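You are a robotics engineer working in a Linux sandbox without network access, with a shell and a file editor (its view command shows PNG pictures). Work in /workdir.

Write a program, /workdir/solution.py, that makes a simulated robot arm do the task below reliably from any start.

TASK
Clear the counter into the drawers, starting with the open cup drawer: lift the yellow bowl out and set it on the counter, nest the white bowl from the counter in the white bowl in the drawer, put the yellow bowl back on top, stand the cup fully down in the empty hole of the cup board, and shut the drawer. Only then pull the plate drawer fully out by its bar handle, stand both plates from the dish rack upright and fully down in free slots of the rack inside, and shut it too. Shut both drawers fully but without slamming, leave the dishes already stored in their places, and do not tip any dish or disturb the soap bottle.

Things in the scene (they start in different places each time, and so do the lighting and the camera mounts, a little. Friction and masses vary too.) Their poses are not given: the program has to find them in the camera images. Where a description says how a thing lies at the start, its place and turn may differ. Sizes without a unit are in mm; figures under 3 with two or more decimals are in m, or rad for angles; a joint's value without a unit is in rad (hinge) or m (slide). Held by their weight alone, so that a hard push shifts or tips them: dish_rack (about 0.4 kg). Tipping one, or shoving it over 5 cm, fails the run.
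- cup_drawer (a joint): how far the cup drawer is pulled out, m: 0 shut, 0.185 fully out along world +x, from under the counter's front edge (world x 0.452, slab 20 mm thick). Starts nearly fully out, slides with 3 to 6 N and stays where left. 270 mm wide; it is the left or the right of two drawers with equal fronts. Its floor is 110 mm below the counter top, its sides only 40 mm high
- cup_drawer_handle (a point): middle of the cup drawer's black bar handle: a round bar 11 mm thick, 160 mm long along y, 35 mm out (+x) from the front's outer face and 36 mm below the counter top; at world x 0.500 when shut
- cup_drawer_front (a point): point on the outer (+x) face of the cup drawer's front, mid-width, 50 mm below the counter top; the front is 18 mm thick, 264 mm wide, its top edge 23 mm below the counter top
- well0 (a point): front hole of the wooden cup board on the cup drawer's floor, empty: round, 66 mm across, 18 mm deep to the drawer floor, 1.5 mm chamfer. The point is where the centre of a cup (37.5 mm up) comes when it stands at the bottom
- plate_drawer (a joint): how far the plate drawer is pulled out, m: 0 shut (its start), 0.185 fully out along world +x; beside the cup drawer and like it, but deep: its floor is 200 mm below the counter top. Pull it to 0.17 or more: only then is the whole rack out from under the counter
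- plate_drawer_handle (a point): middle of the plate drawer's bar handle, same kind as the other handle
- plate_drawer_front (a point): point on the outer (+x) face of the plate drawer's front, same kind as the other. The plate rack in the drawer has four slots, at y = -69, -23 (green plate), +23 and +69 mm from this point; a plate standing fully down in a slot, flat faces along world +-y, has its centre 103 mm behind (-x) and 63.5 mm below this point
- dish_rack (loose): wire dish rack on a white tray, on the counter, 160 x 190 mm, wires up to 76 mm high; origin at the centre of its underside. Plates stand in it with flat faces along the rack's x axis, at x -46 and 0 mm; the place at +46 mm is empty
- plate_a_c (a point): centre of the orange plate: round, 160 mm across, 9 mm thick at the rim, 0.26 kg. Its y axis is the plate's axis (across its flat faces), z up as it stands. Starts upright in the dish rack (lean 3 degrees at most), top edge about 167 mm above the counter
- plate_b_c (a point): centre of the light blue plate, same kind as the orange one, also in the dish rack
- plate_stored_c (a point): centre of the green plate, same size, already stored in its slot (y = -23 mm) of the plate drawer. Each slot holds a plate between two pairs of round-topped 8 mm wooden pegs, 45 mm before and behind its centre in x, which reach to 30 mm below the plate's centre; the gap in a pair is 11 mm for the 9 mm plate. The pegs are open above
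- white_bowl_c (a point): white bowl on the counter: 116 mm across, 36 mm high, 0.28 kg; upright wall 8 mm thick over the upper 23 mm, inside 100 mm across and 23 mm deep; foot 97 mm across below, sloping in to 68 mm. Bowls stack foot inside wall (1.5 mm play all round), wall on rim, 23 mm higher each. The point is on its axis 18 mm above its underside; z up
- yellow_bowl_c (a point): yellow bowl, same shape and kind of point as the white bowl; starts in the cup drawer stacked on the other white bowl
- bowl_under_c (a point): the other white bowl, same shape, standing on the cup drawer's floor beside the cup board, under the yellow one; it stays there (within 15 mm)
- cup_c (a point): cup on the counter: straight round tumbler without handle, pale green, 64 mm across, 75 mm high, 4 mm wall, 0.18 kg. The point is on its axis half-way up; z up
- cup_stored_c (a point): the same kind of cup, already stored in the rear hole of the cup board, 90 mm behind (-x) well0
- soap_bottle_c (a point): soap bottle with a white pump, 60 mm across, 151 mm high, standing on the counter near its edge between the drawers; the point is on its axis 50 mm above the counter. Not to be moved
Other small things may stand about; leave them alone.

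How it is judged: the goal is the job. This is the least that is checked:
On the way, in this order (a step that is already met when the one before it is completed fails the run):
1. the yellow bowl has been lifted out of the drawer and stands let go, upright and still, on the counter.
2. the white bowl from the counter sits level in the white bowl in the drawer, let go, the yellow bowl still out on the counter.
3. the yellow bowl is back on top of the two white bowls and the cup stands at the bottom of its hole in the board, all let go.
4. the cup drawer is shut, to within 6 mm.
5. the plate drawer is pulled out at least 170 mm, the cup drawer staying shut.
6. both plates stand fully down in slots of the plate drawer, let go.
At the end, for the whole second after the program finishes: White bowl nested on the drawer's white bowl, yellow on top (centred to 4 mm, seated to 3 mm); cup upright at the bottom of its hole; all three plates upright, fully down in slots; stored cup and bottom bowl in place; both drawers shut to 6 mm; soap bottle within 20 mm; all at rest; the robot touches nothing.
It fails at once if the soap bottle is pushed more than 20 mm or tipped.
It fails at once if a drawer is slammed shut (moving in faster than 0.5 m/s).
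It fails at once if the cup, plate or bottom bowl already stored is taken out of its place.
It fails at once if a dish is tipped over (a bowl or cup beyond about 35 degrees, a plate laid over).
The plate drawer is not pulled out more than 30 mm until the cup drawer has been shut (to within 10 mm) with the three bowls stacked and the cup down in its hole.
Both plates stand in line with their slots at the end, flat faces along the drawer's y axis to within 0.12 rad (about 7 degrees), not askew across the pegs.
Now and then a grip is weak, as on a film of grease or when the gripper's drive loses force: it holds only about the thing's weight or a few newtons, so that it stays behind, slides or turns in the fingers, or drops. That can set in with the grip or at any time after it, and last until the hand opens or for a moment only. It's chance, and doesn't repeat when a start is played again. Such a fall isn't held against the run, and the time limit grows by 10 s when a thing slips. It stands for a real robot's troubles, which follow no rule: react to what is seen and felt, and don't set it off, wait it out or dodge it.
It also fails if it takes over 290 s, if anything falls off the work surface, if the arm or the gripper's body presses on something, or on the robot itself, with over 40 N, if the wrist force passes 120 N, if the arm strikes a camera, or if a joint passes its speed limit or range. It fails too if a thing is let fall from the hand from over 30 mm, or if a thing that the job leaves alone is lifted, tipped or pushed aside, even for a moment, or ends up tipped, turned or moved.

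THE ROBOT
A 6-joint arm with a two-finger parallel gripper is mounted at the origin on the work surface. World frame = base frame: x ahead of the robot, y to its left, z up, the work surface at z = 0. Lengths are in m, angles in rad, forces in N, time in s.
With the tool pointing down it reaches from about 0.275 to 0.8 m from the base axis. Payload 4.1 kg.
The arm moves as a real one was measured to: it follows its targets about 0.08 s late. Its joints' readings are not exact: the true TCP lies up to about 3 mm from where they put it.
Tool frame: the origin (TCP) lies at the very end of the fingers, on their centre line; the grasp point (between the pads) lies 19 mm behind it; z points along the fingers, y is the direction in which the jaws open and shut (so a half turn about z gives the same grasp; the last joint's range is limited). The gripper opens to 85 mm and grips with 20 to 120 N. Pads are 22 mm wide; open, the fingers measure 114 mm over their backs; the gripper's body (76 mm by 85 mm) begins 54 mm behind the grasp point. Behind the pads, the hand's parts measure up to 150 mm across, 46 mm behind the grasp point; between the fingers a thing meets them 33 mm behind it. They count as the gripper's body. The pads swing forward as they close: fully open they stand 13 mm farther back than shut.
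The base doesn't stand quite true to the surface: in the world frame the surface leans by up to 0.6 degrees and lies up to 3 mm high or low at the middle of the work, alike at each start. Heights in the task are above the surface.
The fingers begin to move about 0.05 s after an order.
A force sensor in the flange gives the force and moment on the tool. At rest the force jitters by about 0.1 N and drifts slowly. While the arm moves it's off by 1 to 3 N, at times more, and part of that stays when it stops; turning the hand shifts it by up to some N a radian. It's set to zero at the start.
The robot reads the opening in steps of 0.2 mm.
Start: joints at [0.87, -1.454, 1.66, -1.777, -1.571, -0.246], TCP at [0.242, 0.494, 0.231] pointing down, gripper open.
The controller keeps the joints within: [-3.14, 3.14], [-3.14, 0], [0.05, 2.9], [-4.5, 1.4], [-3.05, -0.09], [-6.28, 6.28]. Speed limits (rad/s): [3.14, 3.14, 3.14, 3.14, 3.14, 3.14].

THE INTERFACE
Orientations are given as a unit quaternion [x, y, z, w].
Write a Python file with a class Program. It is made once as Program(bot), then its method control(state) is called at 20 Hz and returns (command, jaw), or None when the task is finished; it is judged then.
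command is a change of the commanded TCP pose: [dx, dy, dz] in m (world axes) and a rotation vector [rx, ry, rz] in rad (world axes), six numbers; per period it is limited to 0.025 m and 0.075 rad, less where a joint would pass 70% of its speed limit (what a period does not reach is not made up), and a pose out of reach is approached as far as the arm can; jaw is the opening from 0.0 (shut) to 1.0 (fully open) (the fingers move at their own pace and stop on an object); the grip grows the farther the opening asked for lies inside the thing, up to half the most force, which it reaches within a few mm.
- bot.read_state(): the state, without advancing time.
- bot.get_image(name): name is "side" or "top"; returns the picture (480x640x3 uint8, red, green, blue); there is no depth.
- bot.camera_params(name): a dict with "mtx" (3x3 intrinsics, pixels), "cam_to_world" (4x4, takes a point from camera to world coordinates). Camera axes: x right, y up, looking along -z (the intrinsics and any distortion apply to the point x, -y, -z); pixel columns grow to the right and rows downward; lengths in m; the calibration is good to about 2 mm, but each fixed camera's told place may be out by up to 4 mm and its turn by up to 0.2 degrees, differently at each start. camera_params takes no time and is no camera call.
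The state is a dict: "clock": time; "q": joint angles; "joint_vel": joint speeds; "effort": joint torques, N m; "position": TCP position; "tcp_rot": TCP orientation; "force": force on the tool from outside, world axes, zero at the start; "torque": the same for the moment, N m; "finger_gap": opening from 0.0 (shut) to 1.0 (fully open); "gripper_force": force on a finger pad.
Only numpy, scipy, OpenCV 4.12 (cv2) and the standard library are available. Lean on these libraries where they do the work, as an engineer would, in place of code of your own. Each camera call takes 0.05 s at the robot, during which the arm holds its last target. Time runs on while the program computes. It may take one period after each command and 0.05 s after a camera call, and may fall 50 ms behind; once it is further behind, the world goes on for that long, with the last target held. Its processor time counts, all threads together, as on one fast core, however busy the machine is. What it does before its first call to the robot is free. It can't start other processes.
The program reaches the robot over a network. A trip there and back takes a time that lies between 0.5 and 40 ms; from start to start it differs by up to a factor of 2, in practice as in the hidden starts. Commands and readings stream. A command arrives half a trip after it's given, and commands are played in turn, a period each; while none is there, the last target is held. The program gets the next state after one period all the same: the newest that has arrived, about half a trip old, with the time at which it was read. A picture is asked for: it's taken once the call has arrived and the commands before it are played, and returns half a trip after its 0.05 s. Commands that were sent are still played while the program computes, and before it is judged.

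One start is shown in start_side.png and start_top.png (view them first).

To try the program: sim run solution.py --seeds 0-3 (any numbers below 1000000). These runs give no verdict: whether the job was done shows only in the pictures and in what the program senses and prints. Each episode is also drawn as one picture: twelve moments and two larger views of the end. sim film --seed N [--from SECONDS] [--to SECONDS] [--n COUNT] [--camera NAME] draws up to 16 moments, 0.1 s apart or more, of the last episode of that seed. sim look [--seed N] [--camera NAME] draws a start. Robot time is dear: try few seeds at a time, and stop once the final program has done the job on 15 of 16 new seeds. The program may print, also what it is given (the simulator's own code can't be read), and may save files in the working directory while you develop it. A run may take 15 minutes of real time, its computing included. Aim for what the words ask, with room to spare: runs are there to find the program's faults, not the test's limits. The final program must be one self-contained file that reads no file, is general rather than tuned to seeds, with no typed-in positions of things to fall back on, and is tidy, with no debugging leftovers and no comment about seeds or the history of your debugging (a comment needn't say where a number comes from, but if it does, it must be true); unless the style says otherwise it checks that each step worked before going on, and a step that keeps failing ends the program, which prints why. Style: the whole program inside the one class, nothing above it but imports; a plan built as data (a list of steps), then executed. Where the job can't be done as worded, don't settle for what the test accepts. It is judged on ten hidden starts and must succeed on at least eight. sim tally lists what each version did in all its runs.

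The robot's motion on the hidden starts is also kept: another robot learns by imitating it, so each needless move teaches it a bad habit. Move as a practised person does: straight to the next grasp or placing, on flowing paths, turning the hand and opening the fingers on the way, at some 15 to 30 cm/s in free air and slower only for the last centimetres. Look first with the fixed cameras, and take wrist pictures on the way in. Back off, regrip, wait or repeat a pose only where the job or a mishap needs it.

```bash
cd /workdir; ls -la; sim --help; python3 -c "import sys,numpy,scipy,cv2;print(sys.version,numpy.__version__,scipy.__version__,cv2.__version__)"; nproc
```

View /workdir/start_side.png

View /workdir/start_top.png

```text
total 792
drwxr-xr-x  3 agent agent   4096 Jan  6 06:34 .
drwxr-xr-x 23 root  root    4096 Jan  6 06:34 ..
drwxr-xr-x  2 agent agent   4096 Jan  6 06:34 pics
-rw-r--r--  1 agent agent 386870 Jan  1  1970 start_side.png
-rw-r--r--  1 agent agent 406878 Jan  1  1970 start_top.png
usage: sim [-h] {run,look,film,tally} ...

positional arguments:
  {run,look,film,tally}

options:
  -h, --help            show this help message and exit
3.13.15 (main, Aug  5 2026, 12:25:43) [GCC 15.3.0] 2.3.5 1.16.1 4.12.0
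4
```

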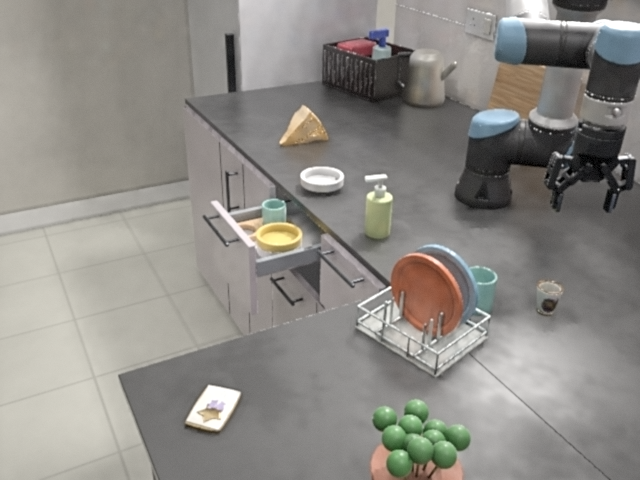

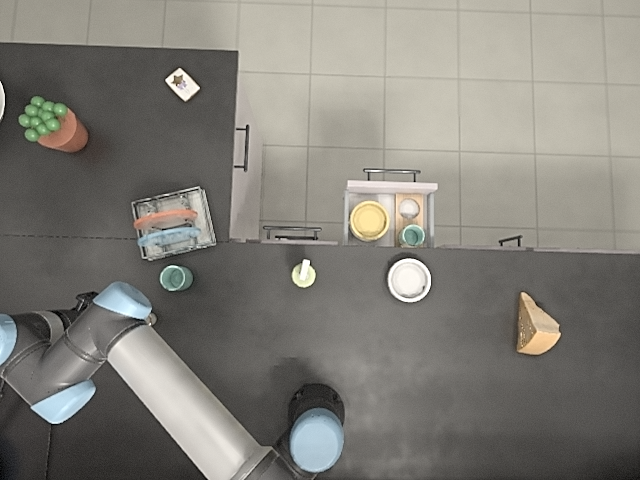

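```bash
cd /workdir; for c in run look film tally; do sim $c --help; done; ls pics; sim tally; time sim look --seed 1; ls pics
```

```text
usage: sim run [-h] [--seeds SEEDS] [--film] program

positional arguments:
  program

options:
  -h, --help     show this help message and exit
  --seeds SEEDS
  --film
usage: sim look [-h] [--seed SEED] [--camera CAMERA]

options:
  -h, --help       show this help message and exit
  --seed SEED
  --camera CAMERA
usage: sim film [-h] [--seed SEED] [--from START] [--to STOP] [--n N]
                [--camera CAMERA]

options:
  -h, --help       show this help message and exit
  --seed SEED
  --from START
  --to STOP
  --n N
  --camera CAMERA
usage: sim tally [-h] [program]

positional arguments:
  program

options:
  -h, --help  show this help message and exit
no runs yet
picture: /workdir/pics/look_1.png
look_1.png

real	0m2.134s
user	0m0.022s
sys	0m0.004s
```

```bash
cd /workdir; mkdir -p data; cat > grab.py <<'E'
import numpy as np, cv2, pickle, time, os, glob
class Program:
    def __init__(s, bot):
        s.bot=bot
        d={'state':bot.read_state()}
        for n in ('side','top'):
            d[n]=[bot.get_image(n) for _ in range(2)]
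            d[n+'_p']=bot.camera_params(n)
        k=len(glob.glob('/workdir/data/s*.pkl'))
        pickle.dump(d,open('/workdir/data/s%03d.pkl'%k,'wb'))
        print(k,d['state'],d['side_p'],d['top_p'])
    def control(s,state):
        return None
E
time sim run grab.py --seeds 0-1; ls data pics
```

View /workdir/pics/look_1.png

```text
seed 0: ran (1.56 s)
  peaks (forces smoothed over 0.04 s; joint_speed as a share of its limit): {'wrist_N': 0.02, 'joint_speed': 0.0}
  printed:
    1 {'clock': 0.0, 'q': array([ 0.869904, -1.4535  ,  1.660008, -1.777296, -1.5708  , -0.246108]), 'joint_vel': array([ 1.33304091e-03, -1.05183919e-03, -3.78957120e-03, -8.53575456e-04,
           -3.52366248e-03,  3.45987455e-05]), 'effort': array([-1.28712840e-01, -2.82608901e+01, -2.26349006e+01, -2.51591306e+00,
           -1.74248183e-02,  4.36116264e-03]), 'position': array([0.24158219, 0.49408023, 0.23130186]), 'tcp_rot': array([ 8.48312611e-01,  5.29495716e-01, -3.39893523e-06,  3.02559524e-06]), 'force': array([0., 0., 0.]), 'torque': array([-3.21823265e-05, -4.52815616e-04,  2.73912875e-04]), 'gripper_force': 0.0, 'finger_gap': 0.9996955503512879} {'mtx': array([[650.29895864,   0.        , 329.5114531 ],
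           [  0.        , 650.29895864, 229.61540923],
           [  0.        ,   0.        ,   1.        ]]), 'cam_to_world': array([[-0.87341517, -0.2172812 ,  0.43581512,  1.13368984],
           [ 0.48639084, -0.43310699,  0.75884273,  1.14106572],
           [ 0.02387232,  0.87476123,  0.48396581,  0.74317021],
           [ 0.        ,  0.        ,  0.        ,  1.        ]])} {'mtx': array([[424.02478156,   0.        , 318.21209261],
           [  0.        , 424.02478156, 235.93280339],
           [  0.        ,   0.        ,   1.        ]]), 'cam_to_world': array([[-0.0059114 ,  0.99083064, -0.13498034,  0.32890958],
           [-0.99995468, -0.00686448, -0.00659656,  0.00430178],
           [-0.00746264,  0.13493523,  0.99082632,  1.15329524],
           [ 0.        ,  0.        ,  0.        ,  1.        ]])}
seed 1: ran (1.57 s)
  peaks (forces smoothed over 0.04 s; joint_speed as a share of its limit): {'wrist_N': 0.02, 'joint_speed': 0.0}
  printed:
    0 {'clock': 0.0, 'q': array([ 0.869904, -1.4535  ,  1.659996, -1.777296, -1.5708  , -0.246096]), 'joint_vel': array([-0.00082824,  0.00047171, -0.00332861,  0.00031711,  0.0024905 ,
            0.00276163]), 'effort': array([-1.26355989e-01, -2.82751419e+01, -2.26295215e+01, -2.51429902e+00,
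           -5.41482968e-03,  1.01348032e-02]), 'position': array([0.24158493, 0.49408347, 0.23130766]), 'tcp_rot': array([8.48315788e-01, 5.29490626e-01, 2.31158900e-06, 1.18438768e-06]), 'force': array([0., 0., 0.]), 'torque': array([0.00524839, 0.00349873, 0.00197765]), 'gripper_force': 0.0, 'finger_gap': 0.9996955503512879} {'mtx': array([[650.29895864,   0.        , 329.5114531 ],
           [  0.        , 650.29895864, 229.61540923],
           [  0.        ,   0.        ,   1.        ]]), 'cam_to_world': array([[-0.86198609, -0.25883805,  0.43587022,  1.13323792],
           [ 0.50674612, -0.41668842,  0.75470467,  1.15546693],
           [-0.01372421,  0.87142046,  0.4903448 ,  0.75748715],
           [ 0.        ,  0.        ,  0.        ,  1.        ]])} {'mtx': array([[424.02478156,   0.        , 318.21209261],
           [  0.        , 424.02478156, 235.93280339],
           [  0.        ,   0.        ,   1.        ]]), 'cam_to_world': array([[-0.02007175,  0.98941681, -0.14370631,  0.31393637],
           [-0.99972833, -0.02156532, -0.00884297,  0.01390319],
           [-0.01184846,  0.14348978,  0.98958087,  1.17607419],
           [ 0.        ,  0.        ,  0.        ,  1.        ]])}
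2 run
data:
s000.pkl
s001.pkl

pics:
look_1.png

real	0m4.700s
user	0m0.023s
sys	0m0.004s
```

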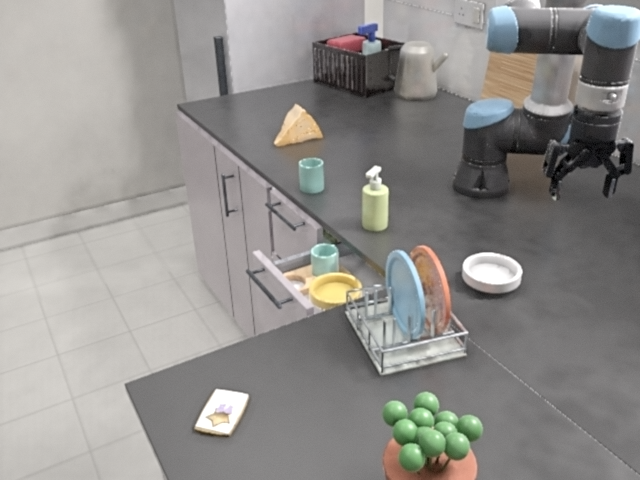

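```bash
cd /workdir; rm data/*; cat > grab.py <<'E'
import numpy as np, pickle
class Program:
    def __init__(s, bot):
        d={'state':bot.read_state()}
        for n in ('side','top'):
            d[n]=[bot.get_image(n) for _ in range(2)]
            d[n+'_p']=bot.camera_params(n)
        k='%d'%(abs(d['top_p']['cam_to_world'][0,3]*1e7))
        pickle.dump(d,open('/workdir/data/k%s.pkl'%k,'wb'))
        print('KEY',k)
    def control(s,state):
        return None
E
sim run grab.py --seeds 0-23 > g.log; python3 - <<'E'
import re,os,pickle,numpy as np,cv2
t=open('g.log').read()
for s,k in re.findall(r'seed (\d+):.*?KEY (\d+)',t,re.S):
    os.rename(f'data/k{k}.pkl',f'data/s{int(s):03d}.pkl')
D=[pickle.load(open(f'data/s{i:03d}.pkl','rb')) for i in range(24)]
for j in range(2):
  for n in('top','side'):
    ims=[d[n][0][20:340,90:530] if n=='top' else d[n][0][100:420,160:600] for d in D[12*j:12*j+12]]
    cv2.imwrite(f'pics/m_{n}{j}.png',np.vstack([np.hstack(ims[4*r:4*r+4]) for r in range(3)])[...,::-1])
E
```

View /workdir/pics/m_top0.png

View /workdir/pics/m_side0.png

View /workdir/pics/m_top1.png

View /workdir/pics/m_side1.png

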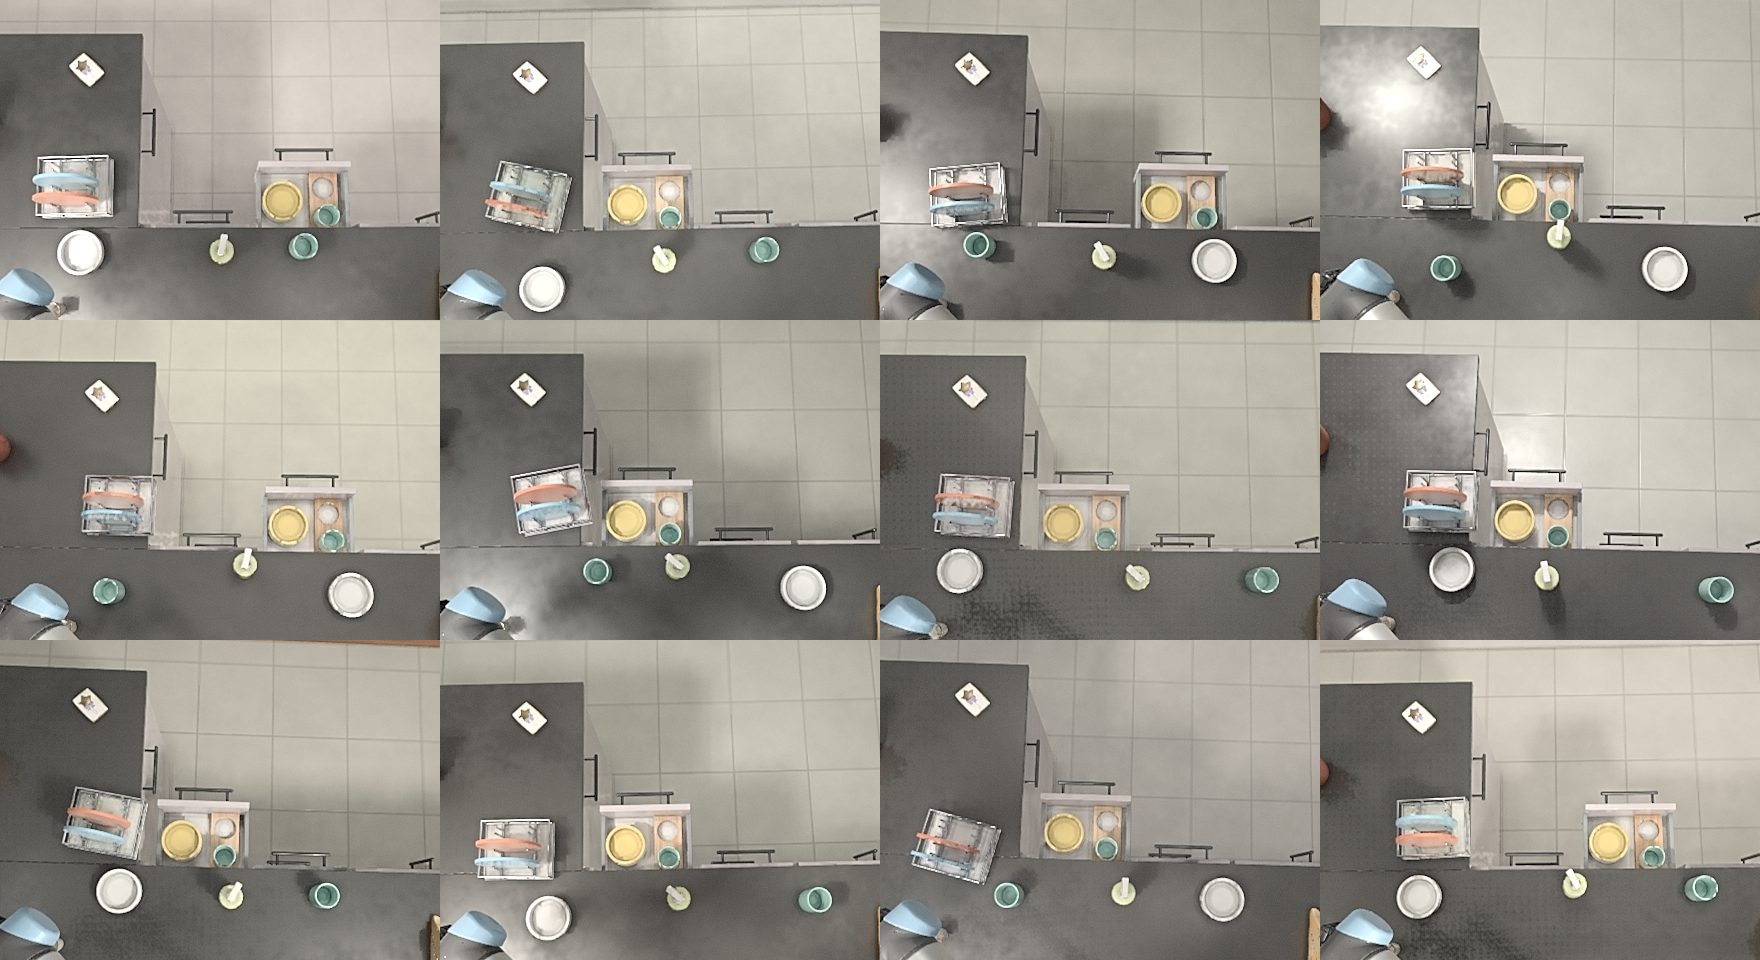

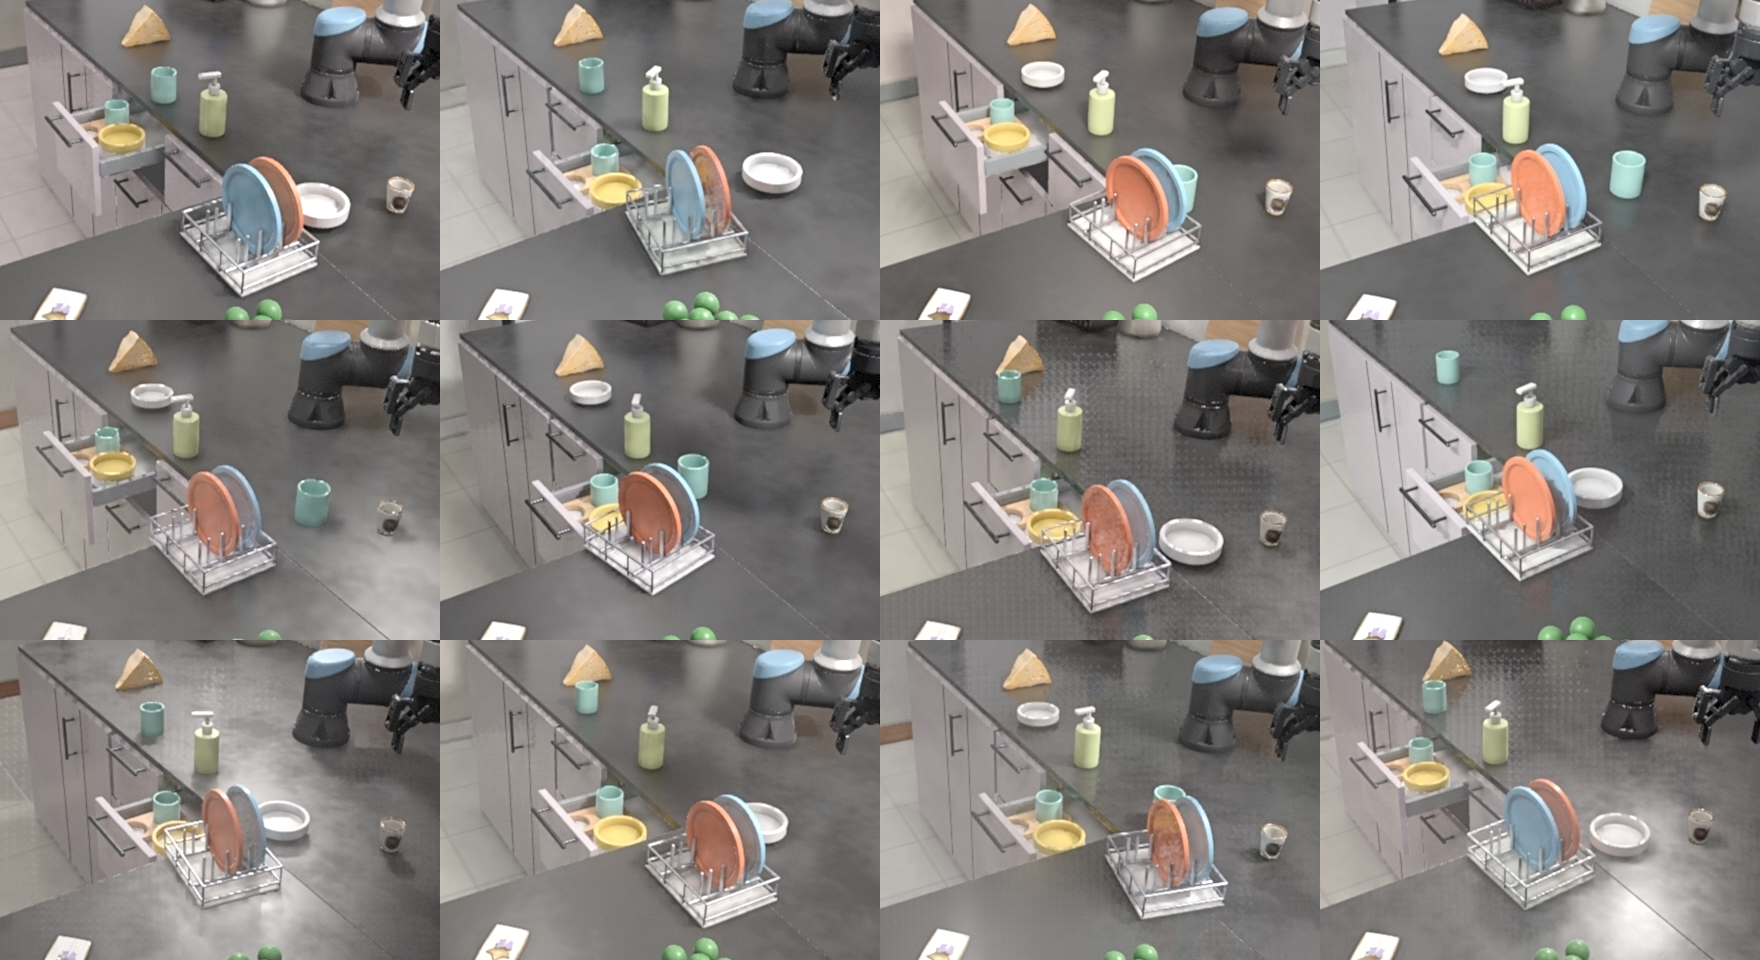

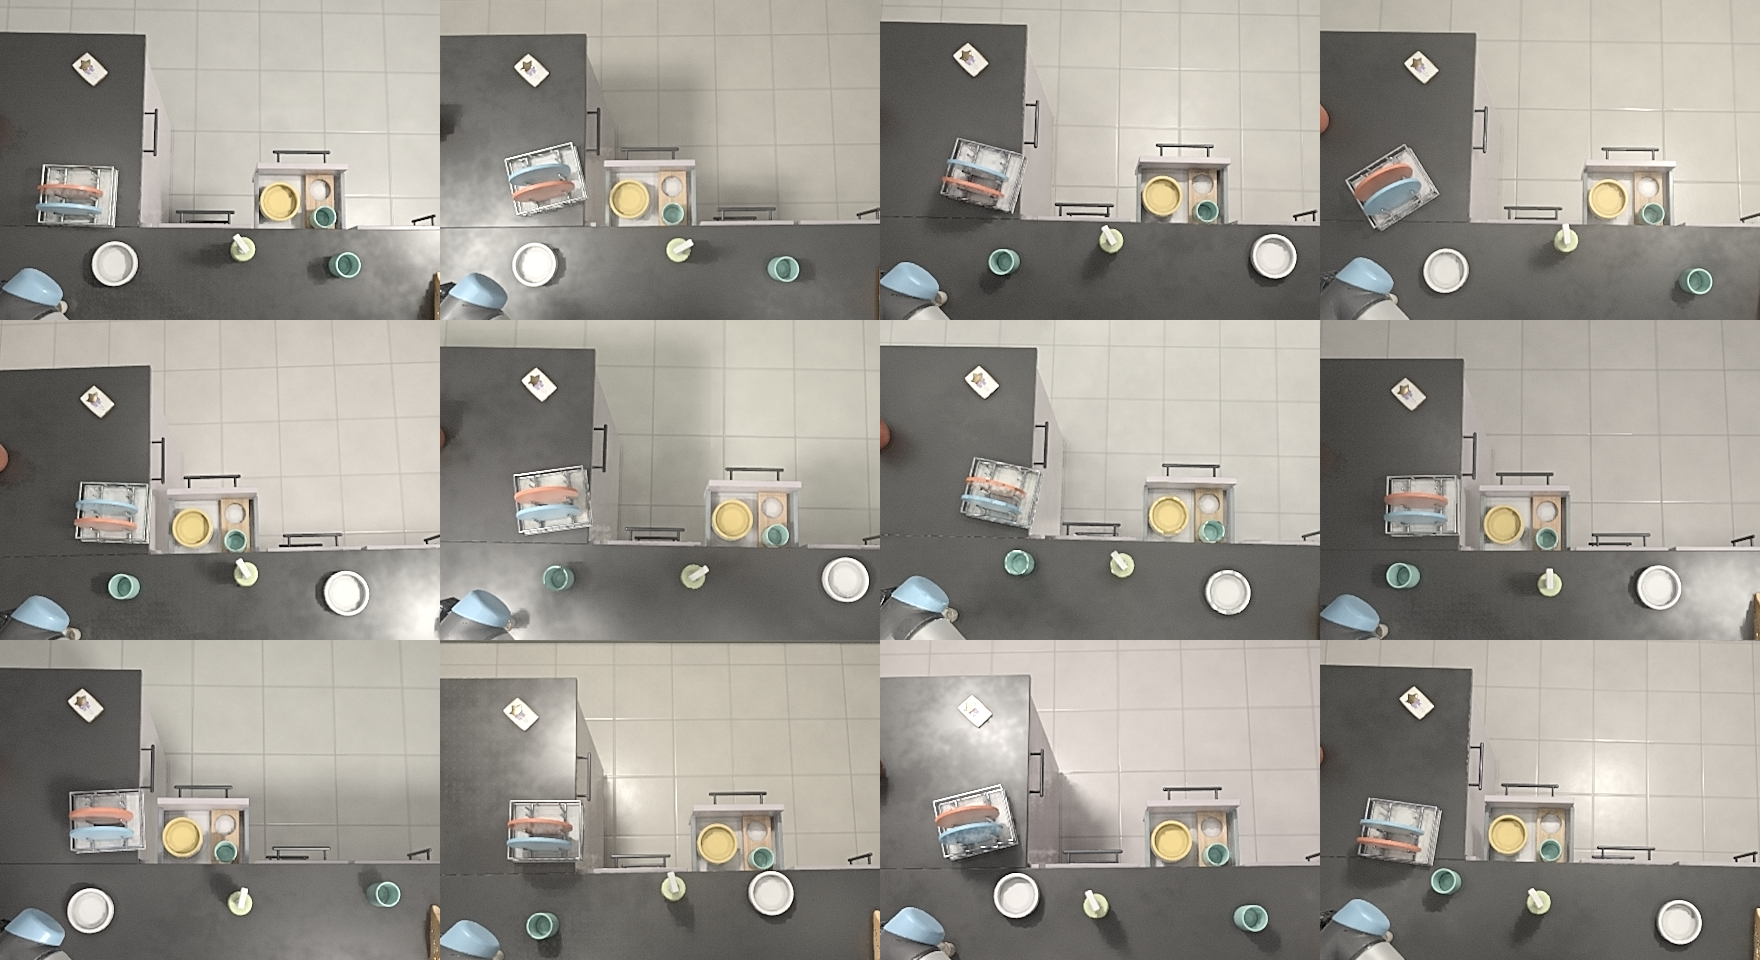

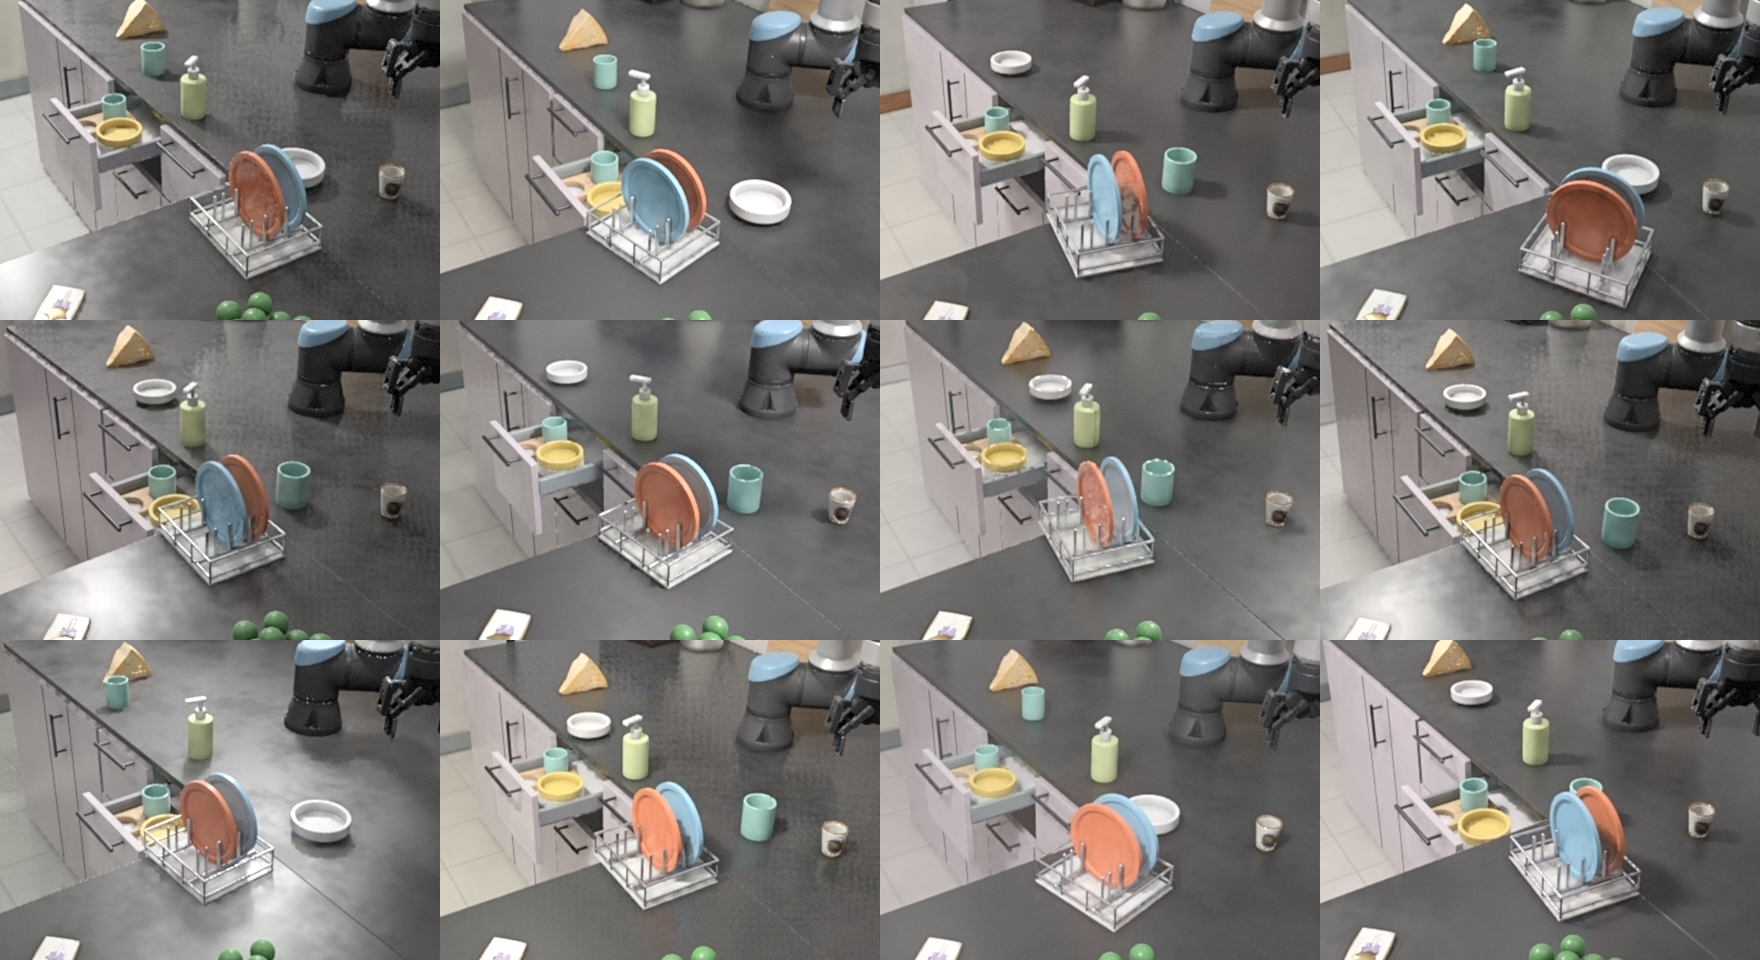

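```bash
cd /workdir; cat > u.py <<'E'
import pickle,numpy as np,cv2
def load(i): return pickle.load(open(f'/workdir/data/s{i:03d}.pkl','rb'))
def proj(p,X):
    X=np.asarray(X,float);T=p['cam_to_world'];c=(X-T[:3,3])@T[:3,:3]*[1,-1,-1];h=c@p['mtx'].T
    return h[...,:2]/h[...,2:]
def ortho(im,p,z,x0,x1,y0,y1,r):
    xs=np.arange(x1,x0,-r);ys=np.arange(y1,y0,-r)
    X,Y=np.meshgrid(xs,ys,indexing='ij')
    uv=proj(p,np.stack([X,Y,X*0+z],-1)).astype(np.float32)
    return cv2.remap(im,uv[...,0],uv[...,1],cv2.INTER_CUBIC)
def crop(im,p,X,h,s):
    u,v=np.round(proj(p,X)).astype(int)
    return cv2.resize(cv2.getRectSubPix(im,(2*h,2*h),(u+.5,v+.5)),None,fx=s,fy=s,interpolation=cv2.INTER_CUBIC)
E
python3 - <<'E'
from u import *
d=load(0)
print(np.abs(d['top'][0].astype(int)-d['top'][1]).mean())
a=cv2.resize(d['top'][0][150:310,110:450],None,fx=5,fy=5,interpolation=cv2.INTER_CUBIC)
b=cv2.resize(d['side'][0][150:400,180:520],None,fx=5,fy=5,interpolation=cv2.INTER_CUBIC)
cv2.imwrite('pics/z.png',a[...,::-1]);cv2.imwrite('pics/z2.png',b[...,::-1])
o=ortho(d['top'][0],d['top_p'],0,-.25,1.0,-.85,.95,.001)
for x in np.arange(-.2,1,.1):
    r=int((1-x)*1000);cv2.line(o,(0,r),(1800,r),(255,0,0),1);cv2.putText(o,'%.1f'%x,(0,r),0,.6,(255,255,0))
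for y in np.arange(-.8,.95,.1):
    r=int((.95-y)*1000);cv2.line(o,(r,0),(r,1300),(255,0,0),1);cv2.putText(o,'%.1f'%y,(r,20),0,.6,(255,255,0))
cv2.imwrite('pics/z3.png',o[...,::-1])
E
```

View /workdir/pics/z.png

View /workdir/pics/z2.png

View /workdir/pics/z3.png

```text
2.0473111979166667
```

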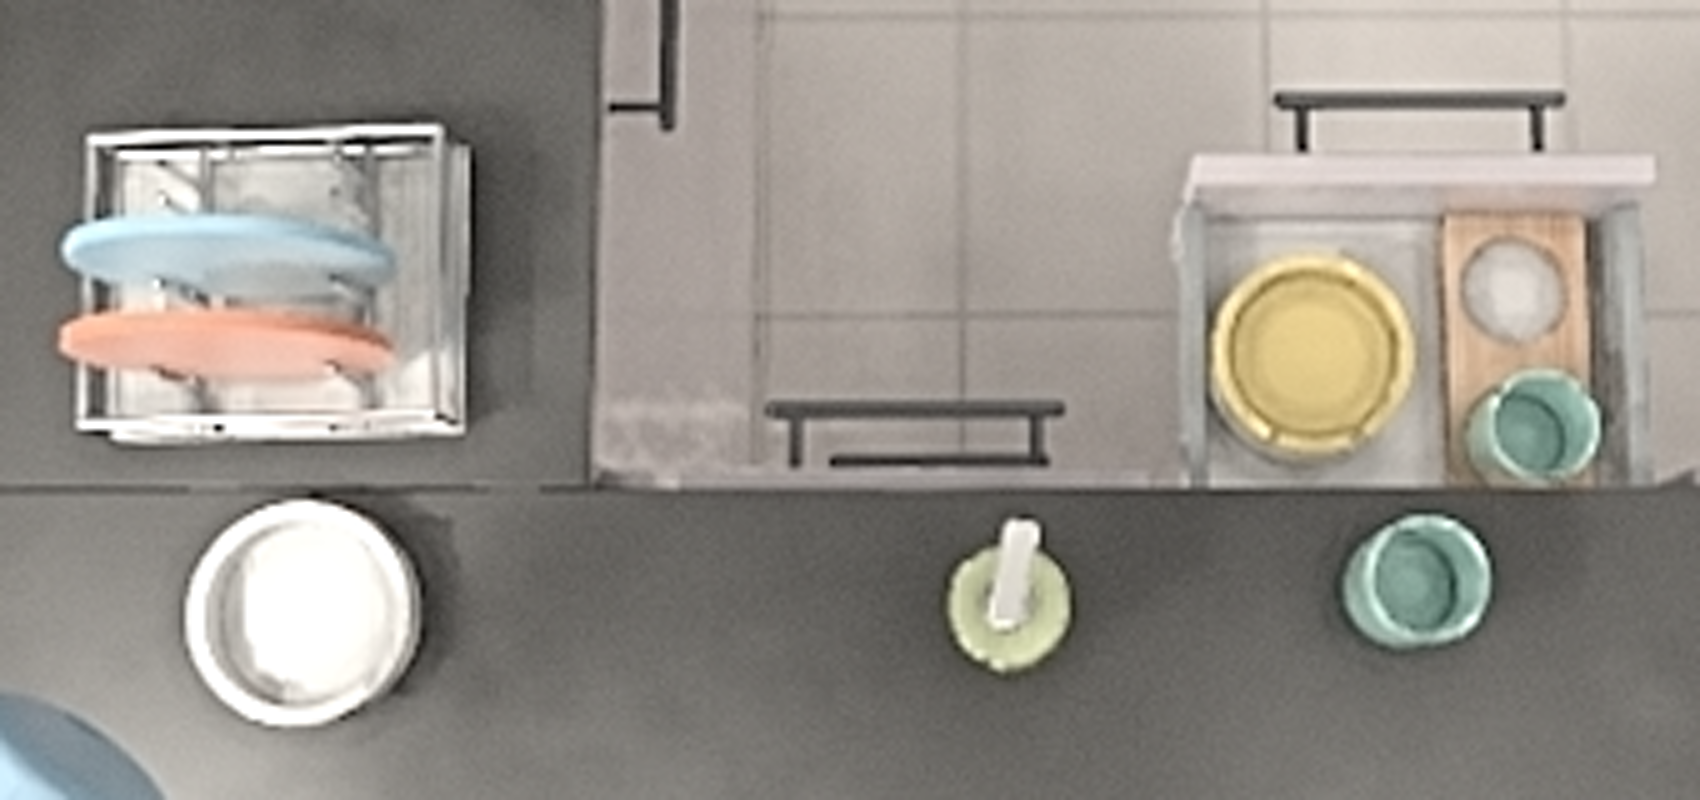

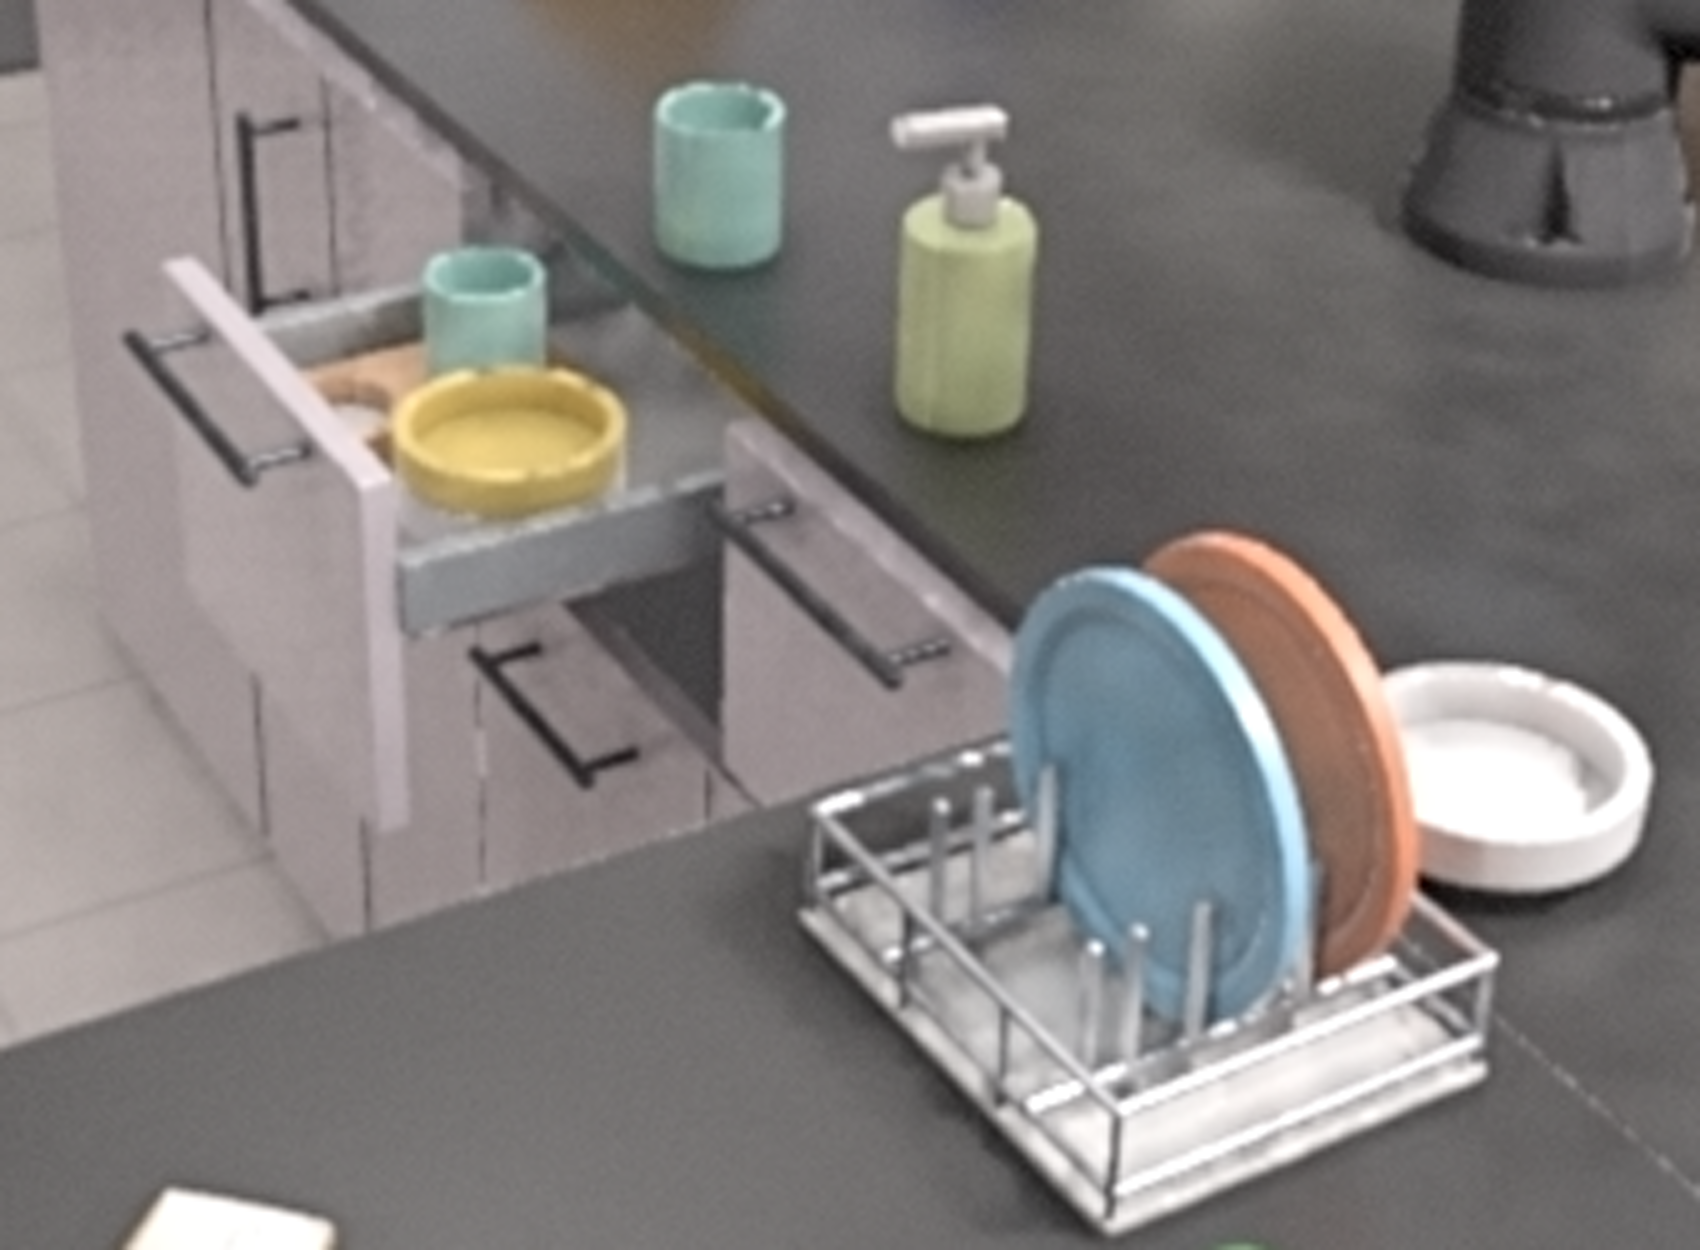

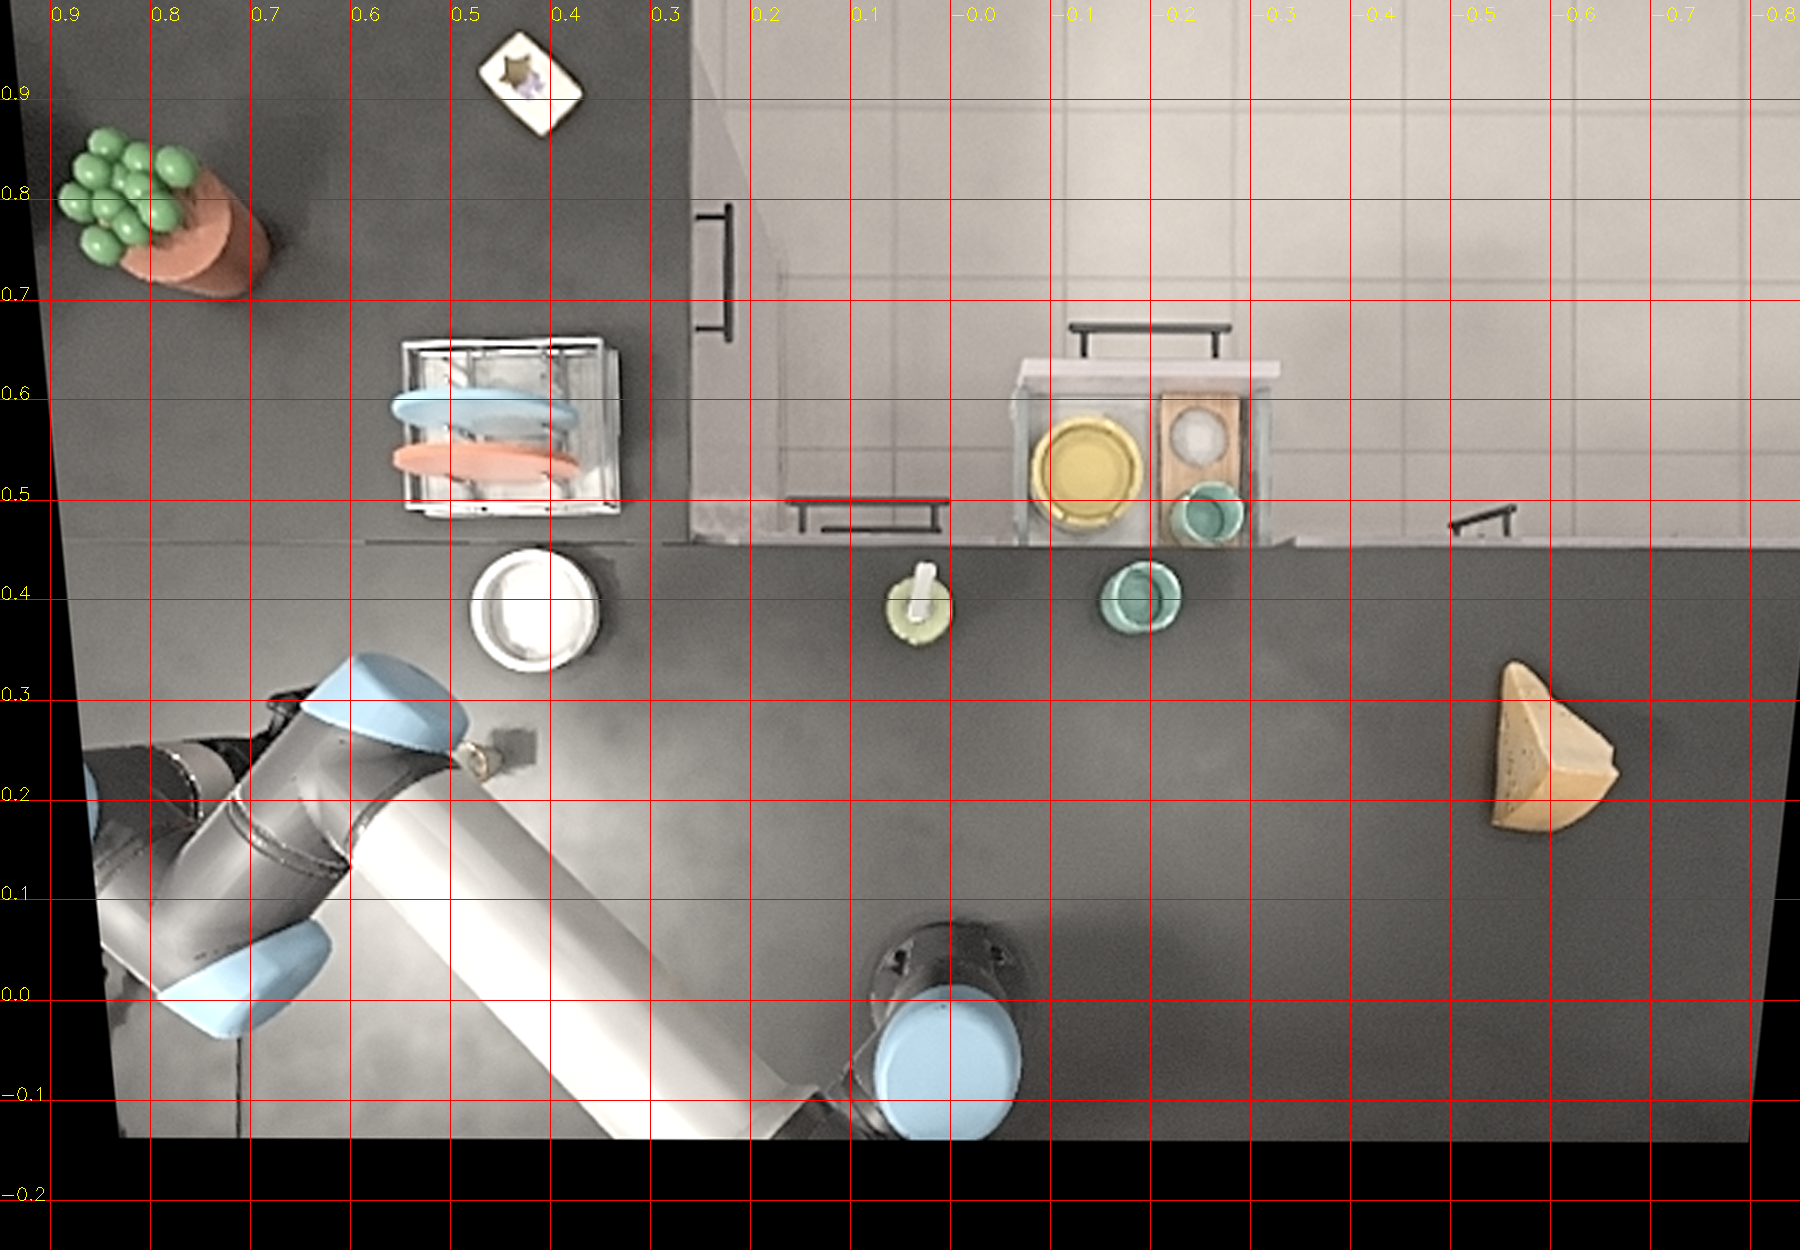

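```bash
cd /workdir; cat > e1.py <<'E'
from u import *
np.set_printoptions(precision=4,suppress=True,linewidth=150)
for i in range(24):
    d=load(i);im=(d['top'][0].astype(np.float32)+d['top'][1])/2;p=d['top_p']
    g=im.mean(2)
    # L edge
    o=ortho(g,p,0,.82,.98,.24,.29,.0005);gr=np.diff(o.mean(0));k=gr.argmax();yl=.29-(k+.5)*.0005
    res=[]
    for y0,y1 in((-.75,-.62),(-.48,-.38),(-.05,.0),(.1,.2)):
        o=ortho(g,p,0,.435,.47,y0,y1,.0005);gr=-np.diff(o.mean(1));k=gr.argmax();res.append(.47-(k+.5)*.0005)
    o=ortho(g,p,0,1.0,1.15,.3,.4,.0005);gr=-np.diff(o.mean(1));k=gr.argmax();xe=1.15-(k+.5)*.0005
    print(i,'L y %.4f'%yl,'edge x',np.array(res),'end %.4f'%xe,p['cam_to_world'][:3,3])
E
python3 e1.py; python3 - <<'E'
from u import *
d=load(0);im=d['top'][0];h=cv2.cvtColor(im,cv2.COLOR_RGB2HSV);l=cv2.cvtColor(im,cv2.COLOR_RGB2LAB)
for n,(u,v) in dict(yel=(1310,350),wood=(1470,370),cup=(1420,580),soap=(970,620),org=(230,330),blu=(200,230),cap=(50,750),floor=(900,200)).items():
    u=110+u//5;v=150+v//5;print(n,im[v,u],h[v,u],l[v,u])
E
```

```text
0 L y 0.2592 edge x [0.4532 0.4547 0.4552 0.4562] end 1.0272 [0.3289 0.0043 1.1533]
1 L y 0.2647 edge x [0.4477 0.4477 0.4492 0.4487] end 1.0177 [0.3139 0.0139 1.1761]
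2 L y 0.2597 edge x [0.4552 0.4557 0.4572 0.4572] end 1.0282 [0.3236 0.0318 1.1793]
3 L y 0.2557 edge x [0.4512 0.4512 0.4597 0.4527] end 1.0227 [0.3369 0.0149 1.1804]
4 L y 0.2557 edge x [0.4452 0.4457 0.4592 0.4502] end 1.0182 [0.3146 0.0011 1.1802]
5 L y 0.2567 edge x [0.4467 0.4492 0.4502 0.4522] end 1.0222 [0.3228 0.0265 1.1675]
6 L y 0.2577 edge x [0.4507 0.4502 0.4507 0.4492] end 1.0192 [ 0.3509 -0.      1.1682]
7 L y 0.2567 edge x [0.4497 0.4497 0.4492 0.4477] end 1.0197 [0.3112 0.0057 1.1595]
8 L y 0.2567 edge x [0.4522 0.4512 0.4532 0.4532] end 1.0232 [0.3449 0.024  1.1703]
9 L y 0.2587 edge x [0.4542 0.4552 0.4567 0.4572] end 1.0272 [0.322  0.0127 1.1797]
10 L y 0.2552 edge x [0.4487 0.4502 0.4547 0.4527] end 1.0232 [0.3496 0.0059 1.1858]
11 L y 0.2592 edge x [0.4572 0.4482 0.4492 0.4477] end 1.0157 [0.321  0.0064 1.1857]
12 L y 0.2602 edge x [0.4512 0.4502 0.4507 0.4522] end 1.0237 [0.3335 0.021  1.1691]
13 L y 0.2597 edge x [0.4527 0.4527 0.4542 0.4532] end 1.0252 [0.3472 0.0109 1.181 ]
14 L y 0.2612 edge x [0.4492 0.4492 0.4492 0.4482] end 1.0187 [0.3443 0.0124 1.1724]
15 L y 0.2617 edge x [0.4502 0.4502 0.4497 0.4502] end 1.0202 [0.3192 0.0187 1.1799]
16 L y 0.2542 edge x [0.4477 0.4487 0.4507 0.4492] end 1.0197 [ 0.3253 -0.0081  1.1769]
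17 L y 0.2627 edge x [0.4467 0.4472 0.4482 0.4477] end 1.0162 [0.352  0.0256 1.1658]
18 L y 0.2597 edge x [0.4507 0.4502 0.4522 0.4517] end 1.0202 [ 0.333  -0.0027  1.18  ]
19 L y 0.2632 edge x [0.4552 0.4552 0.4542 0.4537] end 1.0222 [0.3455 0.0057 1.175 ]
20 L y 0.2562 edge x [0.4527 0.4527 0.4632 0.4527] end 1.0207 [0.3452 0.0314 1.1802]
21 L y 0.2627 edge x [0.4527 0.4532 0.4547 0.4547] end 1.0297 [0.3448 0.0306 1.1636]
22 L y 0.2557 edge x [0.4482 0.4492 0.4492 0.4512] end 1.0237 [0.3187 0.0034 1.1518]
23 L y 0.2527 edge x [0.4477 0.4492 0.4507 0.4512] end 1.0232 [0.336  0.0192 1.1884]
yel [232 208 143] [ 22  98 232] [215 127 163]
wood [208 177 148] [ 15  74 208] [189 135 147]
cup [135 164 153] [ 79  45 164] [166 116 130]
soap [193 196 158] [ 32  49 196] [199 121 147]
org [252 191 168] [  8  85 252] [210 147 148]
blu [193 221 232] [ 98  43 232] [221 121 120]
cap [130 144 153] [102  38 153] [151 125 122]
floor [180 172 164] [ 15  23 180] [181 129 133]
```

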